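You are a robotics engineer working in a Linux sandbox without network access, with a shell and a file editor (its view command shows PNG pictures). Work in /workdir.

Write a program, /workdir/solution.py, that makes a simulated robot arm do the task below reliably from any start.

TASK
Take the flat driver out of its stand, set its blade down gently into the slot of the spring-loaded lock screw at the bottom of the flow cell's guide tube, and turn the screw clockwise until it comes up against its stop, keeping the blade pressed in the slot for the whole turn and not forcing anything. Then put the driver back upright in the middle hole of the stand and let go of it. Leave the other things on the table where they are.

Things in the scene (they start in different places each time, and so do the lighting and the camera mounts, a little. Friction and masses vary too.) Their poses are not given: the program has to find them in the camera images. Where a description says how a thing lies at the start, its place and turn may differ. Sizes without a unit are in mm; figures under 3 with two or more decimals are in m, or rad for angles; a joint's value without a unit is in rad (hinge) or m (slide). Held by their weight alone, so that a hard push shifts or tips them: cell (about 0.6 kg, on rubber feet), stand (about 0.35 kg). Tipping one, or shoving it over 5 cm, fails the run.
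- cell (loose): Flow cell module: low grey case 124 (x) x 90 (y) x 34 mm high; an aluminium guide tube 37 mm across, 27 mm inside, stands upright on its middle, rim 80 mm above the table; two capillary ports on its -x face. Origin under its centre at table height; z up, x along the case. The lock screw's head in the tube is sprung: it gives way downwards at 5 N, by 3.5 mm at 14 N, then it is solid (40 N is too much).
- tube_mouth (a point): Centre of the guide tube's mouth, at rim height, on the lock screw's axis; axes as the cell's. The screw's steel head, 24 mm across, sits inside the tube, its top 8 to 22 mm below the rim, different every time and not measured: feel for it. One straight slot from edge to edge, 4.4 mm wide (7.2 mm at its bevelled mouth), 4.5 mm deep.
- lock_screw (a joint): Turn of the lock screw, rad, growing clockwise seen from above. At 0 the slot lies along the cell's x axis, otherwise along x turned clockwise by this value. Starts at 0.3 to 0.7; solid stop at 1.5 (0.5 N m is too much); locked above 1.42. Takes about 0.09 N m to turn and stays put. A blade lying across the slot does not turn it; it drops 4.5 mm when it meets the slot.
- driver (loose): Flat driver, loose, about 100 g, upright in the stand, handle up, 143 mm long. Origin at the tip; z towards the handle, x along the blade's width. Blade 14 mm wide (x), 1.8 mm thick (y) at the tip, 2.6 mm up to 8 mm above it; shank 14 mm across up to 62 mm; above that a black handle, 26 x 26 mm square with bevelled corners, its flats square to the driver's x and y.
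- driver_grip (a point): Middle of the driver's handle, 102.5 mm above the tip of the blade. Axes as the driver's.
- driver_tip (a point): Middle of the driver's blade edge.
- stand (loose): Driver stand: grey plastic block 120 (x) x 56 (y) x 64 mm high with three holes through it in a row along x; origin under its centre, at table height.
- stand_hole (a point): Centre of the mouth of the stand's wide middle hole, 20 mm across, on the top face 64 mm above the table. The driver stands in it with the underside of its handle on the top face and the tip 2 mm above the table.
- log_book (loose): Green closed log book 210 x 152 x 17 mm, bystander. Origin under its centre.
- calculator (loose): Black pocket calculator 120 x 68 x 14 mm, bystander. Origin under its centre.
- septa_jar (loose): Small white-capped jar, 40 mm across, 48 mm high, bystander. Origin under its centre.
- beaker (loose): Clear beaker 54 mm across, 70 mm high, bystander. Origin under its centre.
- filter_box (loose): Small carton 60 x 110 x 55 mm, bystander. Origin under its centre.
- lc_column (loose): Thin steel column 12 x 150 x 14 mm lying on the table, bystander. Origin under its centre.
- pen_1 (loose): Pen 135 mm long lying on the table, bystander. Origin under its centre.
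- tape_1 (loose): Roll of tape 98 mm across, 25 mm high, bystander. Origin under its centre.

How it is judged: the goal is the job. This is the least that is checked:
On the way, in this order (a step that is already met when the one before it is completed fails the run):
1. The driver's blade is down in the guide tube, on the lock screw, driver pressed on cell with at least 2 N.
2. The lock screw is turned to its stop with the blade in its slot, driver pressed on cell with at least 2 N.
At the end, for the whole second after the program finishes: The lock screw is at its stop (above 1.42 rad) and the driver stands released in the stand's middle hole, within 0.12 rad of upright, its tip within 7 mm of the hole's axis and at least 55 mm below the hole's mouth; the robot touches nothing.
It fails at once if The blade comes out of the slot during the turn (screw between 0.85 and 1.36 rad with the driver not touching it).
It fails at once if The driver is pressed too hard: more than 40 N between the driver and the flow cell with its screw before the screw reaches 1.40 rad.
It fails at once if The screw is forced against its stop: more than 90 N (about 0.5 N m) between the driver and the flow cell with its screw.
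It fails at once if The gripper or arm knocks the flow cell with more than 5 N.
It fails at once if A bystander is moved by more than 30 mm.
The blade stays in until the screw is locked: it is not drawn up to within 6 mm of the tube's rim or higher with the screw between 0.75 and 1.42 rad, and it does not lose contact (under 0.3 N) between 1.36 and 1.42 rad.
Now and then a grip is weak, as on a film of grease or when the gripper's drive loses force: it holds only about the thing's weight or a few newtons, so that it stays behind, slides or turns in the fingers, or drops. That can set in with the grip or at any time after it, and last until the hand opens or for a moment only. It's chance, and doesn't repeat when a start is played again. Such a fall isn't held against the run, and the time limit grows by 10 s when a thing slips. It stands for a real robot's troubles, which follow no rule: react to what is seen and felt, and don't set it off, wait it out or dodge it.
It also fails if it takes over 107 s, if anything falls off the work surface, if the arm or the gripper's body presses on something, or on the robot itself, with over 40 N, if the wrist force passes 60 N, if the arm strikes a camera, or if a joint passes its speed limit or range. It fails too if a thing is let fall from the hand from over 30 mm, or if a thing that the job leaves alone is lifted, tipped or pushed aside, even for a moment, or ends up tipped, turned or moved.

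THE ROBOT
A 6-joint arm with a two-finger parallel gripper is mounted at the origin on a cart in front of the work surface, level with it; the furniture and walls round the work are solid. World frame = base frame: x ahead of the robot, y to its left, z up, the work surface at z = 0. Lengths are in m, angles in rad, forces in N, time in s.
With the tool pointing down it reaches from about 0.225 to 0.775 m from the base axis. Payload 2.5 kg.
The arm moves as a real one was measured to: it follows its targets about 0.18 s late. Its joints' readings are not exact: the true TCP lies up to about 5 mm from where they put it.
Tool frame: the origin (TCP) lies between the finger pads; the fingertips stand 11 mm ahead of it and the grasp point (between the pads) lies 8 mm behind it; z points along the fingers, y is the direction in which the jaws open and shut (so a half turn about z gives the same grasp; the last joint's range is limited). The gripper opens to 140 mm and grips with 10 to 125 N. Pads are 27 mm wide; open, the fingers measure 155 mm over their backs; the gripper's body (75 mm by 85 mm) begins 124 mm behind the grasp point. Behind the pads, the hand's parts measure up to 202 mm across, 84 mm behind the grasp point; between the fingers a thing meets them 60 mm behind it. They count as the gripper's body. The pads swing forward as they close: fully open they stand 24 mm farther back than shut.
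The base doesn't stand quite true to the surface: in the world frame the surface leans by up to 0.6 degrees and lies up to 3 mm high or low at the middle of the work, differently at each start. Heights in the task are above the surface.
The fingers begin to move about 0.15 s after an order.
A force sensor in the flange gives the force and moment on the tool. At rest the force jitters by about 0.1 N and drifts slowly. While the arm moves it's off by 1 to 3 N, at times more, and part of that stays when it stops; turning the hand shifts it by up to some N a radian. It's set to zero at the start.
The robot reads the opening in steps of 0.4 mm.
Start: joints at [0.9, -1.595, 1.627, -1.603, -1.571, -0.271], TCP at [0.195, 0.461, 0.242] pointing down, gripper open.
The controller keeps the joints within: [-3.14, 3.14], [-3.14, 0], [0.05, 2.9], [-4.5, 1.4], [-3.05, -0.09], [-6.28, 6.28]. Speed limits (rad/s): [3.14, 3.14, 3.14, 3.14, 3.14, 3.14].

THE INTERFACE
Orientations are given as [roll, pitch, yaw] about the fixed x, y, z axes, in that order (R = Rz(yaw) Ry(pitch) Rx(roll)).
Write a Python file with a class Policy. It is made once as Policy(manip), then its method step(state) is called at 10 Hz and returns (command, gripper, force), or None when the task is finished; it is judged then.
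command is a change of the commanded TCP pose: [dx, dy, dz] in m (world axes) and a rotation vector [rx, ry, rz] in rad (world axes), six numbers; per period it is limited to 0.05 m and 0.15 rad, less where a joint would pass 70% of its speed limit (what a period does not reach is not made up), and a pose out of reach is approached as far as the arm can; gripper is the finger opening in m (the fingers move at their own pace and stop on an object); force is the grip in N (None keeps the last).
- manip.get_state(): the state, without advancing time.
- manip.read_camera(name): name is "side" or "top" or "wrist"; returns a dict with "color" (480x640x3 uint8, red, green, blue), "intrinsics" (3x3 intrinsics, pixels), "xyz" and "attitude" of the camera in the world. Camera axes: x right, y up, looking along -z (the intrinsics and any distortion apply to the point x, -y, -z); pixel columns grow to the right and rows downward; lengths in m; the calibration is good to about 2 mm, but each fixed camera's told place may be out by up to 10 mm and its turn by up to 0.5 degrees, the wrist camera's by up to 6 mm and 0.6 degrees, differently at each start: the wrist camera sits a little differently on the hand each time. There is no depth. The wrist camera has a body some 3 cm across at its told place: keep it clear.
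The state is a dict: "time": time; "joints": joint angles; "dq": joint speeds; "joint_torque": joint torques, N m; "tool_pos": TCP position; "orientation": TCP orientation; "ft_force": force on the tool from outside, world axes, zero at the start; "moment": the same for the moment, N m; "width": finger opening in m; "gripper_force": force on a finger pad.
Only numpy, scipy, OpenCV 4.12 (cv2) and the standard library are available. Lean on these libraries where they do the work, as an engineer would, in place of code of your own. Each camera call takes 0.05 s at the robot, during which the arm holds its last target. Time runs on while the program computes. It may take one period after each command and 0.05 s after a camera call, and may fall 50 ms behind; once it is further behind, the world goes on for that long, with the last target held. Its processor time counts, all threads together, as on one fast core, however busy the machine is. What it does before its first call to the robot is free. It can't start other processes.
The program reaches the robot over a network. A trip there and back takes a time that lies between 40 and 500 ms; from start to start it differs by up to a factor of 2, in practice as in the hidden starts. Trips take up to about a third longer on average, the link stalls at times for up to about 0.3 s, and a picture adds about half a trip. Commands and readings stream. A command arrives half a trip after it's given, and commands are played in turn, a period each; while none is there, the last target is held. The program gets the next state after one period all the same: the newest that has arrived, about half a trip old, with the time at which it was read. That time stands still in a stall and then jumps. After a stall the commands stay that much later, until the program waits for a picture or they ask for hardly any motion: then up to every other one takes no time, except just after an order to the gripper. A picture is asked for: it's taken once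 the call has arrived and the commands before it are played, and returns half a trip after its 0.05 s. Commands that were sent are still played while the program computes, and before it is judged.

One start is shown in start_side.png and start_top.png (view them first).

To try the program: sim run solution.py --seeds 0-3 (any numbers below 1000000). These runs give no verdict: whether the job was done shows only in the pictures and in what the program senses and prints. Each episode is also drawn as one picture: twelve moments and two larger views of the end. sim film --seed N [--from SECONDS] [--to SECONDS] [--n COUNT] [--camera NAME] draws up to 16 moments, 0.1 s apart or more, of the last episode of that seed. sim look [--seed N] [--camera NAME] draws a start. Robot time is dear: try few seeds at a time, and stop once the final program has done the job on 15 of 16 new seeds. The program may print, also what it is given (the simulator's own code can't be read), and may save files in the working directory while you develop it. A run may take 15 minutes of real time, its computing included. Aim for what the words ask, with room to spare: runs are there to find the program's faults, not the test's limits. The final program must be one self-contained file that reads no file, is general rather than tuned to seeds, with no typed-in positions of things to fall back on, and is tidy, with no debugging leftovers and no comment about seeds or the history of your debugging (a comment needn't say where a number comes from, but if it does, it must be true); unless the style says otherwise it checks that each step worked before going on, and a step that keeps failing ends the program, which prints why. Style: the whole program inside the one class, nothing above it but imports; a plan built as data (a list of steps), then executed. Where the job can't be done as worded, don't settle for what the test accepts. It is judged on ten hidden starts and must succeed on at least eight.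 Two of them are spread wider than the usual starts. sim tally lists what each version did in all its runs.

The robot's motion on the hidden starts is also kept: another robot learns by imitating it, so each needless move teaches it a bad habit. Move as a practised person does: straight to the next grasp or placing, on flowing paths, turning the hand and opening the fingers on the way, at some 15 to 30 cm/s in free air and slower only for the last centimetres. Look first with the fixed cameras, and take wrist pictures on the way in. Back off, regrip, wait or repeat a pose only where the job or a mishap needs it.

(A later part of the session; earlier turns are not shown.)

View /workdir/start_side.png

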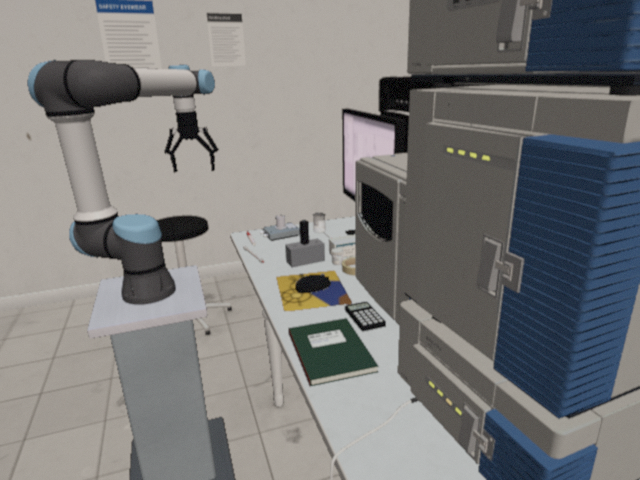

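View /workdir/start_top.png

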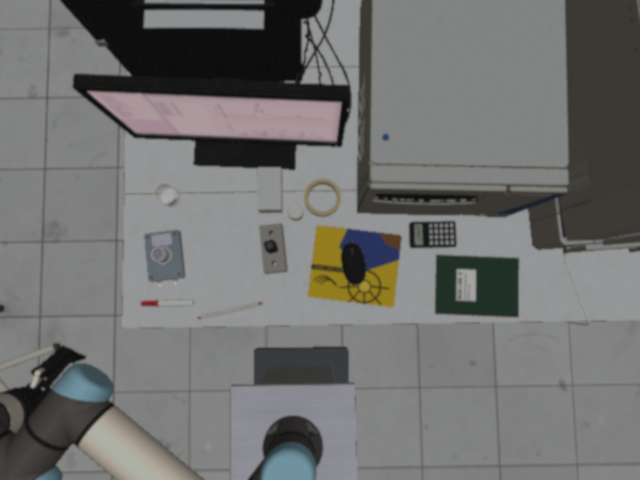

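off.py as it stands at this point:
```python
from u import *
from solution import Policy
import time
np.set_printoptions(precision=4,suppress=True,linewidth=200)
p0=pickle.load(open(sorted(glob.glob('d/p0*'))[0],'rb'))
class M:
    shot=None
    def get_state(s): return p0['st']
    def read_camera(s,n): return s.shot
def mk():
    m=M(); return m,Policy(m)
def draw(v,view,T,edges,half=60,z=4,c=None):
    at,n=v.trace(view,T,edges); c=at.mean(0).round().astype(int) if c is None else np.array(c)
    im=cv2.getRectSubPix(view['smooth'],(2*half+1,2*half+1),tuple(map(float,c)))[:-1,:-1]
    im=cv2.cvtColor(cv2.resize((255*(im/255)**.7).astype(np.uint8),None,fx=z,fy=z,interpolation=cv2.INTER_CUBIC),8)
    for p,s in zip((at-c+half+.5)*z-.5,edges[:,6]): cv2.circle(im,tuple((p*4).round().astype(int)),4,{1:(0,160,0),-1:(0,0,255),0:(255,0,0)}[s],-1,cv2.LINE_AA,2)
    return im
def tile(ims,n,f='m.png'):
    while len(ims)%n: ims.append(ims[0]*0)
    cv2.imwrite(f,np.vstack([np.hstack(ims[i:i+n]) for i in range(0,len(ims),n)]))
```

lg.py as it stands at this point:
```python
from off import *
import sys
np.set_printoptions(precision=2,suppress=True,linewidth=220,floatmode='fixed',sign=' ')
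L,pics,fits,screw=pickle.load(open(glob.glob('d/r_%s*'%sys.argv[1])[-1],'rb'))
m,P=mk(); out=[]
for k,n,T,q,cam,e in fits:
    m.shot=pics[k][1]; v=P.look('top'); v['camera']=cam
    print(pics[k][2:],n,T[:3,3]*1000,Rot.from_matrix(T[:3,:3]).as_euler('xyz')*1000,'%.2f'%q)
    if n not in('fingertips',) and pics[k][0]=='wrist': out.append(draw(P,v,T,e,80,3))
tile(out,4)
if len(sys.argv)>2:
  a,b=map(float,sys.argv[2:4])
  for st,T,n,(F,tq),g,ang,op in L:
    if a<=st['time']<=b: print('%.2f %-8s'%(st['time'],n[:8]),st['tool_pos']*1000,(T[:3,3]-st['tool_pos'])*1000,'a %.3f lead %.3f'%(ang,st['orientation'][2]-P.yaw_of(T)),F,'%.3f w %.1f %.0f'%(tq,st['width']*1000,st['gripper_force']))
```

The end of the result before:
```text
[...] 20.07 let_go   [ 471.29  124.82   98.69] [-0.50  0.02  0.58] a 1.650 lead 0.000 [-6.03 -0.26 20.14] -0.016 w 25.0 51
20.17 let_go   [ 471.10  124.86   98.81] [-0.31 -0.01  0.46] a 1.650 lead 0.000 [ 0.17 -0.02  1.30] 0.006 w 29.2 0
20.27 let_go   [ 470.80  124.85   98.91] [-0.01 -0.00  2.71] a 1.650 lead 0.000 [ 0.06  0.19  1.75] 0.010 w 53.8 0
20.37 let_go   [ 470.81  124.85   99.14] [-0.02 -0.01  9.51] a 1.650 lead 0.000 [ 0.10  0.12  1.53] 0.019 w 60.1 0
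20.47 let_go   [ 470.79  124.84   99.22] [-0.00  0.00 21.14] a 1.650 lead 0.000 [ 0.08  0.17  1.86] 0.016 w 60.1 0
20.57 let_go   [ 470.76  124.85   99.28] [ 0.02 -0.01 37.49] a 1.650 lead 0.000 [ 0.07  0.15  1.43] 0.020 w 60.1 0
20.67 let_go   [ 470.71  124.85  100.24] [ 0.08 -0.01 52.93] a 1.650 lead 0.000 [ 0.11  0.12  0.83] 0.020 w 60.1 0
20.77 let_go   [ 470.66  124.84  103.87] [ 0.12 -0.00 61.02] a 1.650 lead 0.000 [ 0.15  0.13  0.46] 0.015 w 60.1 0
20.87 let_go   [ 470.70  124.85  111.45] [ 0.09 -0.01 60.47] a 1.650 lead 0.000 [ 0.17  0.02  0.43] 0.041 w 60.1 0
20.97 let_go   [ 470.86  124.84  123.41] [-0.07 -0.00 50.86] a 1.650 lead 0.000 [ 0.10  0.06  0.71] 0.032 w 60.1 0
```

```bash
cd /workdir; cat > lat.py <<'E'
from off import *
import os,sys
np.set_printoptions(precision=1,suppress=True,linewidth=220,floatmode='fixed',sign=' ')
for f in sorted(glob.glob('d/r_*')+glob.glob('old/r_4255*'),key=os.path.getmtime)[-int(sys.argv[1]):]:
    L,pics,fits,screw=pickle.load(open(f,'rb'))
    S=[l for l in L if l[2]=='seat_blade']
    if not S: continue
    k=next(i for i,l in enumerate(S) if l[3][0][2]>4); R=S[k][1][:2,:2]
    print(f[-15:-10],'yaw %.2f'%np.arctan2(R[1,0],R[0,0]),'Fy(tool):',np.array([(R.T@l[3][0][:2])[1] for l in S[k-8:k+2]]),'Fz',np.array([l[3][0][2] for l in S[k-3:k+2]]),'grip',S[k][4][:3,3]*1000)
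    T=[l for l in L if l[2]=='turn_to_stop']; tip=lambda l:(l[1]@l[4])[:2,3]*1000
    print('     end shift in seat tool frame',R.T@(tip(T[-1])-tip(S[0])),'F',R.T@T[-5][3][0][:2], 'grip force',sorted(set(round(l[0]['gripper_force']) for l in L if l[2] in('carry_to_cell','enter_tube'))))
E
python3 lat.py 7; python3 lg.py 39158 7 13 | grep ' w ' | awk '{print $1,$2,$(NF-1),$NF}' | tr '\n' ';'; python3 lg.py 40445 >/dev/null
```

View /workdir/m.png

```text
42550 yaw -0.05 Fy(tool): [ 0.1  0.1  0.1  0.0  0.1  0.1  0.1  0.4  0.6  0.8] Fz [ 0.4  0.2  3.4  5.1  6.6] grip [-0.9  0.2 96.6]
     end shift in seat tool frame [ 21.7 -19.2] F [ 0.1  0.3] grip force [49]
42482 yaw -0.91 Fy(tool): [ 0.1  0.1  0.1  0.1  0.1  0.1  0.1  0.1  1.0  1.9] Fz [ 0.5  0.2  0.7  4.4  5.9] grip [-0.6  0.5 96.0]
     end shift in seat tool frame [-0.0  0.4] F [ 0.3 -1.0] grip force [49]
40123 yaw -0.62 Fy(tool): [ 0.0  0.0  0.0  0.0  0.6  1.2  1.9  2.6  4.0  4.3] Fz [-0.2  0.2  0.8  5.3  7.1] grip [-0.4  0.3 99.9]
     end shift in seat tool frame [-0.6  1.3] F [ 0.1 -0.9] grip force [49]
40445 yaw -0.85 Fy(tool): [ 0.1  0.1  0.1  0.3  1.2  1.9  2.6  3.3  4.5  4.6] Fz [ 1.0  0.9  1.1  5.9  7.3] grip [   0.7    0.7  100.0]
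     end shift in seat tool frame [-0.6  2.0] F [-0.6 -0.3] grip force [49]
40757 yaw -0.64 Fy(tool): [ 0.2  0.1  0.1  0.1  0.7  1.4  2.1  2.7  4.0  4.3] Fz [ 0.4  0.9  1.1  5.2  5.9] grip [-0.4  0.5 96.0]
     end shift in seat tool frame [-0.8  1.4] F [-0.8 -1.2] grip force [49]
40717 yaw -0.75 Fy(tool): [ 0.1  0.0  0.1  0.1  0.3  0.5  0.5  0.5  2.4] Fz [-0.3 -0.3 -0.3  6.4] grip [  1.2   0.2  96.0]
     end shift in seat tool frame [-0.6 -0.1] F [-0.1 -1.3] grip force [49]
39158 yaw -0.76 Fy(tool): [ 0.1 -0.0 -0.0  0.1 -0.0  0.2  0.8  1.3  1.9  2.0] Fz [-0.0  0.4  1.7  4.4  5.0] grip [  0.3   0.7  96.0]
     end shift in seat tool frame [-0.4  1.3] F [ 0.2 -0.5] grip force [3, 4, 5, 6, 34, 46, 49, 50]
7.02 grasp_dr 60.1 0;7.12 grasp_dr 60.1 0;7.22 grasp_dr 60.1 0;7.32 grasp_dr 60.1 0;7.42 grasp_dr 60.1 0;7.52 grasp_dr 60.1 0;7.62 grasp_dr 60.1 0;7.72 grasp_dr 60.1 0;7.82 grasp_dr 60.1 0;7.91 grasp_dr 60.1 0;8.01 grasp_dr 46.0 0;8.11 carry_to 25.0 49;8.22 carry_to 25.0 49;8.32 carry_to 25.0 49;8.42 carry_to 25.0 49;8.52 carry_to 25.0 49;8.62 carry_to 25.0 49;8.72 carry_to 25.0 49;8.82 carry_to 25.0 49;8.92 carry_to 25.0 49;9.02 carry_to 25.0 49;9.12 carry_to 25.0 49;9.22 carry_to 25.0 49;9.32 carry_to 25.0 49;9.42 carry_to 25.0 49;9.52 carry_to 25.0 49;9.62 carry_to 25.0 49;9.72 carry_to 25.0 49;9.82 enter_tu 25.0 49;10.22 enter_tu 25.0 49;10.32 enter_tu 25.0 49;10.43 enter_tu 25.0 49;10.53 enter_tu 25.0 49;10.62 enter_tu 25.4 46;10.72 enter_tu 25.4 34;10.82 enter_tu 25.4 34;10.93 enter_tu 25.4 34;11.03 enter_tu 25.4 34;11.12 enter_tu 25.4 34;11.22 enter_tu 25.4 34;11.32 seat_bla 25.4 34;11.43 seat_bla 25.4 34;11.53 seat_bla 25.4 34;11.62 seat_bla 25.4 34;11.72 seat_bla 25.4 34;11.82 seat_bla 25.4 34;11.93 seat_bla 25.4 34;12.03 seat_bla 25.4 34;12.12 seat_bla 25.4 34;12.22 seat_bla 25.4 34;12.32 seat_bla 25.4 34;12.43 seat_bla 25.4 34;12.53 seat_bla 25.4 34;12.62 seat_bla 25.4 34;12.72 seat_bla 25.4 34;12.82 seat_bla 25.4 34;12.93 seat_bla 25.4 34;
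```

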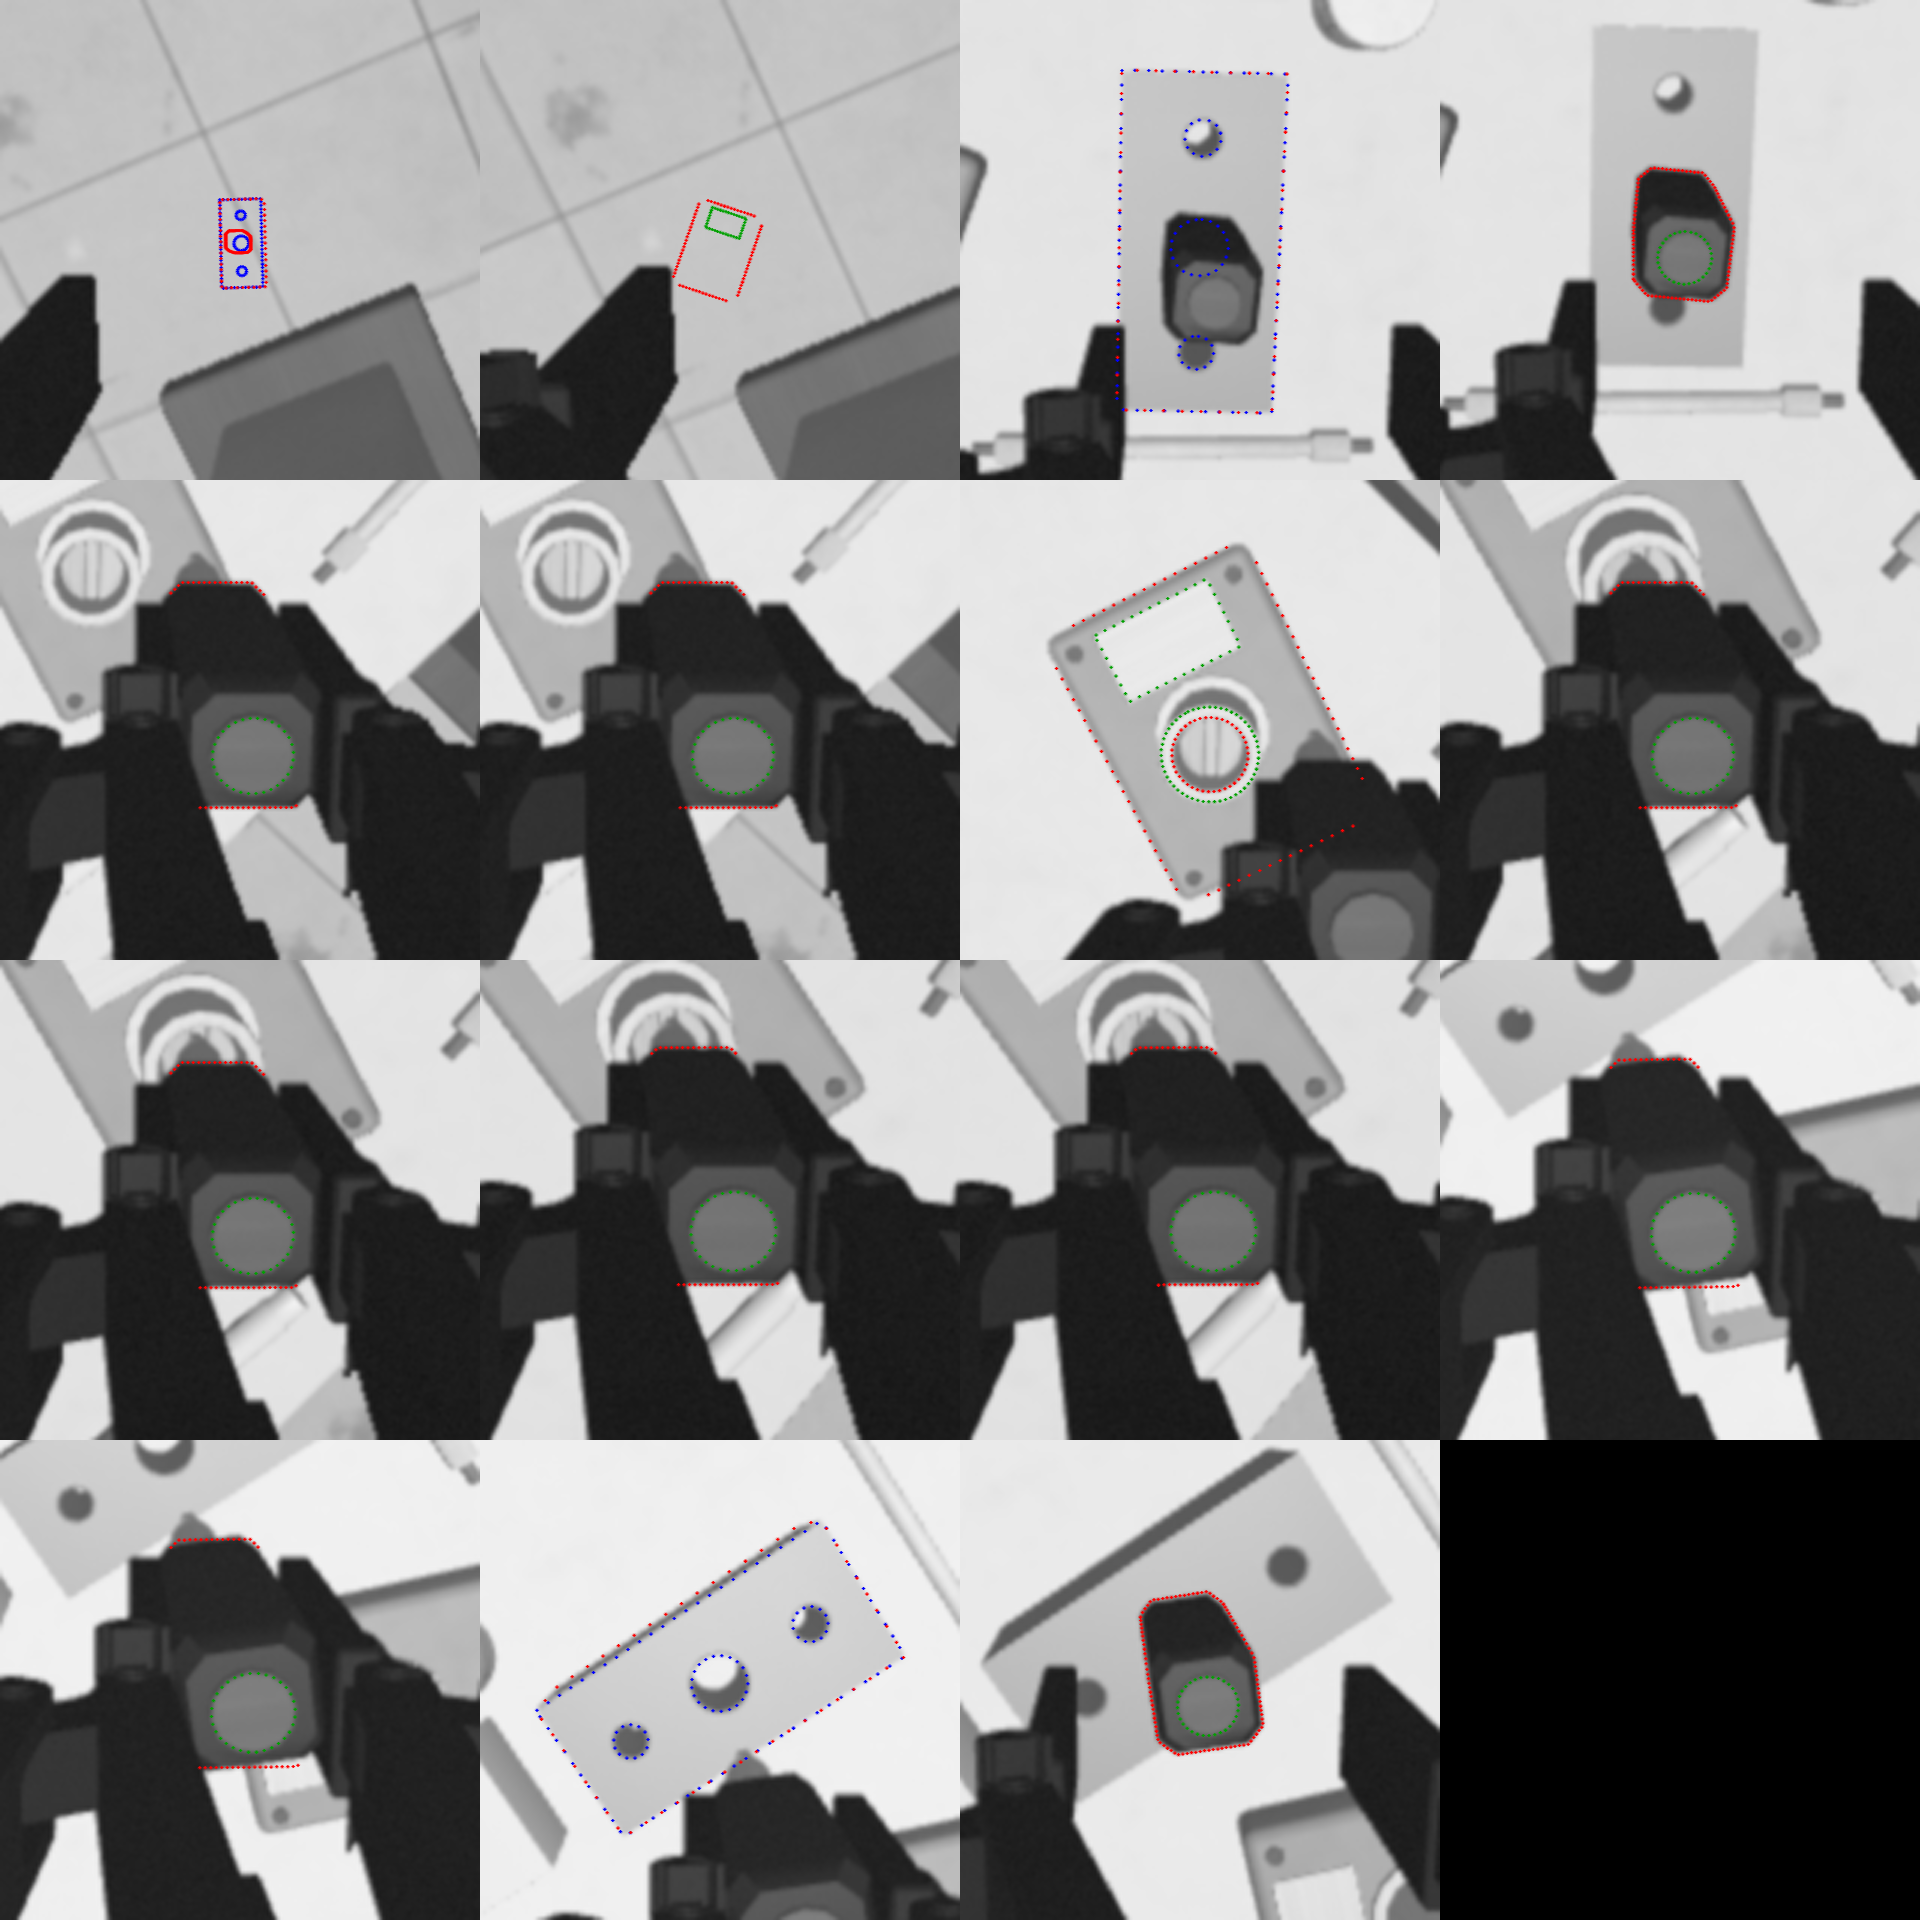

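```bash
cd /workdir; cat > t7.py <<'E'
from off import *
import os
np.set_printoptions(precision=2,suppress=True,linewidth=220,floatmode='fixed',sign=' ')
m,P=mk(); out=[]
for f in sorted(glob.glob('d/r_*')+glob.glob('old/r_4255*'),key=os.path.getmtime):
    L,pics,fits,screw=pickle.load(open(f,'rb'))
    m.shot=pics[1][1]; P.mount_error=None; P.calibrate(P.look('wrist'))
    k,_,C,*_=[x for x in fits if x[1]=='cell_edges'][-1]
    m.shot=pics[k][1]; v=P.look('wrist'); H=v['camera']@np.linalg.inv(P.mount); R=H[:3,:3]
    print(f[-15:-10],'cell tilt in tool',R.T@np.cross([0,0,1],C[:3,2])*1000,'mount',np.linalg.inv(P.mount_error)[:3,3]*1000)
    c0=P.apply(C,(0,0,.06))
    rim=lambda v,T:P.cell_edges(v,T)[len(P.case_edges(v,T)):]
    for nm,mod in(('case',P.case_edges),('inner',lambda v,T:(lambda e:e[e[:,6]<0])(rim(v,T))),('outer',lambda v,T:(lambda e:e[e[:,6]>0])(rim(v,T)))):
        T,q=P.refine(v,mod,C,[.02,.02,1e-5,1e-5,1e-5,1e-5],0); print('   ',nm,(R.T@(P.apply(T,(0,0,.06))-c0))[:2]*1000,end='')
    print()
    vv=dict(v,camera=P.mount)
    T,q=P.refine(vv,P.held_edges,P.square_grip@P.pose((0,0,-.001)),[.003,.003,1e-5,.002,.03,.02],P.search(vv,P.held_edges,[P.square_grip],3)[2]); print('    held z fixed',T[:3,3]*1000,P.turn_between(P.square_grip,T)*1000)
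    out.append(draw(P,v,C,np.vstack([P.cell_edges(v,C),P.outline(v,np.linalg.inv(np.eye(4))@C,P.box(.011,.0001,.08-.019),0,.001)]),30,8,P.project(v,C,[[0,0,.07]])[0].round().astype(int)))
    for j,p in enumerate(pics):
        if p[3]=='regrip_in_tube':
            m.shot=p[1]; v=P.look('wrist'); T=P.locate(v,P.case_edges,C); print('    in tube',None if T is None else R.T@(P.apply(T,(0,0,.06))-c0)*1000)
    st=[x[2] for x in fits if x[1]=='stand_edges']; print('    stand2-stand1 world',(P.apply(st[-1],(0,0,.064))-P.apply(st[-2],(0,0,.064)))*1000)
tile(out,4)
E
python3 t7.py
```

View /workdir/m.png

```text
42550 cell tilt in tool [ 0.92 -2.93 -0.00] mount [-3.58  3.30 -0.50]
    case [-0.31 -0.03]    inner [ 0.58  0.18]    outer [ 0.19  0.02]
    held z fixed [-0.93  0.25 97.00] [ 0.14 -4.88 -0.71]
    stand2-stand1 world [ 0.11  0.42 -0.26]
42482 cell tilt in tool [-0.76 -1.73 -0.00] mount [ 0.13 -1.16  3.90]
    case [-0.29  0.15]    inner [ 0.38 -0.09]    outer [ 0.09 -0.14]
    held z fixed [-0.46  0.28 97.00] [ 0.06 -2.22 -1.05]
    stand2-stand1 world [ 1.11  0.64 -1.13]
40123 cell tilt in tool [-0.00 -1.88 -0.00] mount [ 1.03  4.61  1.59]
    case [-0.22  0.06]    inner [ 0.38  0.02]    outer [ 0.33 -0.24]
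    held z fixed [-0.21 -0.04 97.00] [ 0.13  2.51 -3.95]
    in tube [ 0.11  0.46 -0.34]
    stand2-stand1 world [-1.35 -0.59 -2.65]
40445 cell tilt in tool [ 2.58 -1.93 -0.00] mount [ 0.13  1.33 -2.81]
    case [-0.22 -0.16]    inner [ 0.38  0.28]    outer [ 0.12  0.16]
    held z fixed [  0.80   0.35  97.00] [ 0.35  8.30 -0.62]
    in tube [-0.25  0.23  1.59]
    in tube [-0.09  0.35  1.22]
    stand2-stand1 world [ 0.67 -0.25 -1.60]
40757 cell tilt in tool [ 0.63 -2.78 -0.00] mount [ 1.62  2.23 -4.37]
    case [-0.27 -0.01]    inner [ 0.57  0.07]    outer [ 0.18  0.01]
    held z fixed [-0.32  0.46 97.00] [ 0.37  3.42  0.66]
    stand2-stand1 world [ 0.67  0.27 -0.56]
40717 cell tilt in tool [ 1.09 -2.12 -0.00] mount [-1.28  1.61 -1.92]
    case [-0.27 -0.06]    inner [ 0.48  0.11]    outer [ 0.14  0.06]
    held z fixed [  1.20   0.15  97.00] [  0.22  12.18   4.78]
    stand2-stand1 world [ 0.39  2.03 -0.76]
39158 cell tilt in tool [ 1.39 -2.38 -0.00] mount [ 1.41 -3.28  0.73]
    case [-0.27 -0.06]    inner [ 0.51  0.20]    outer [ 0.21  0.14]
    held z fixed [  0.39   0.60  97.00] [ 0.29  5.33  0.67]
    in tube [-0.01  0.18  0.23]
    stand2-stand1 world [ 0.30  0.36 -0.42]
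```

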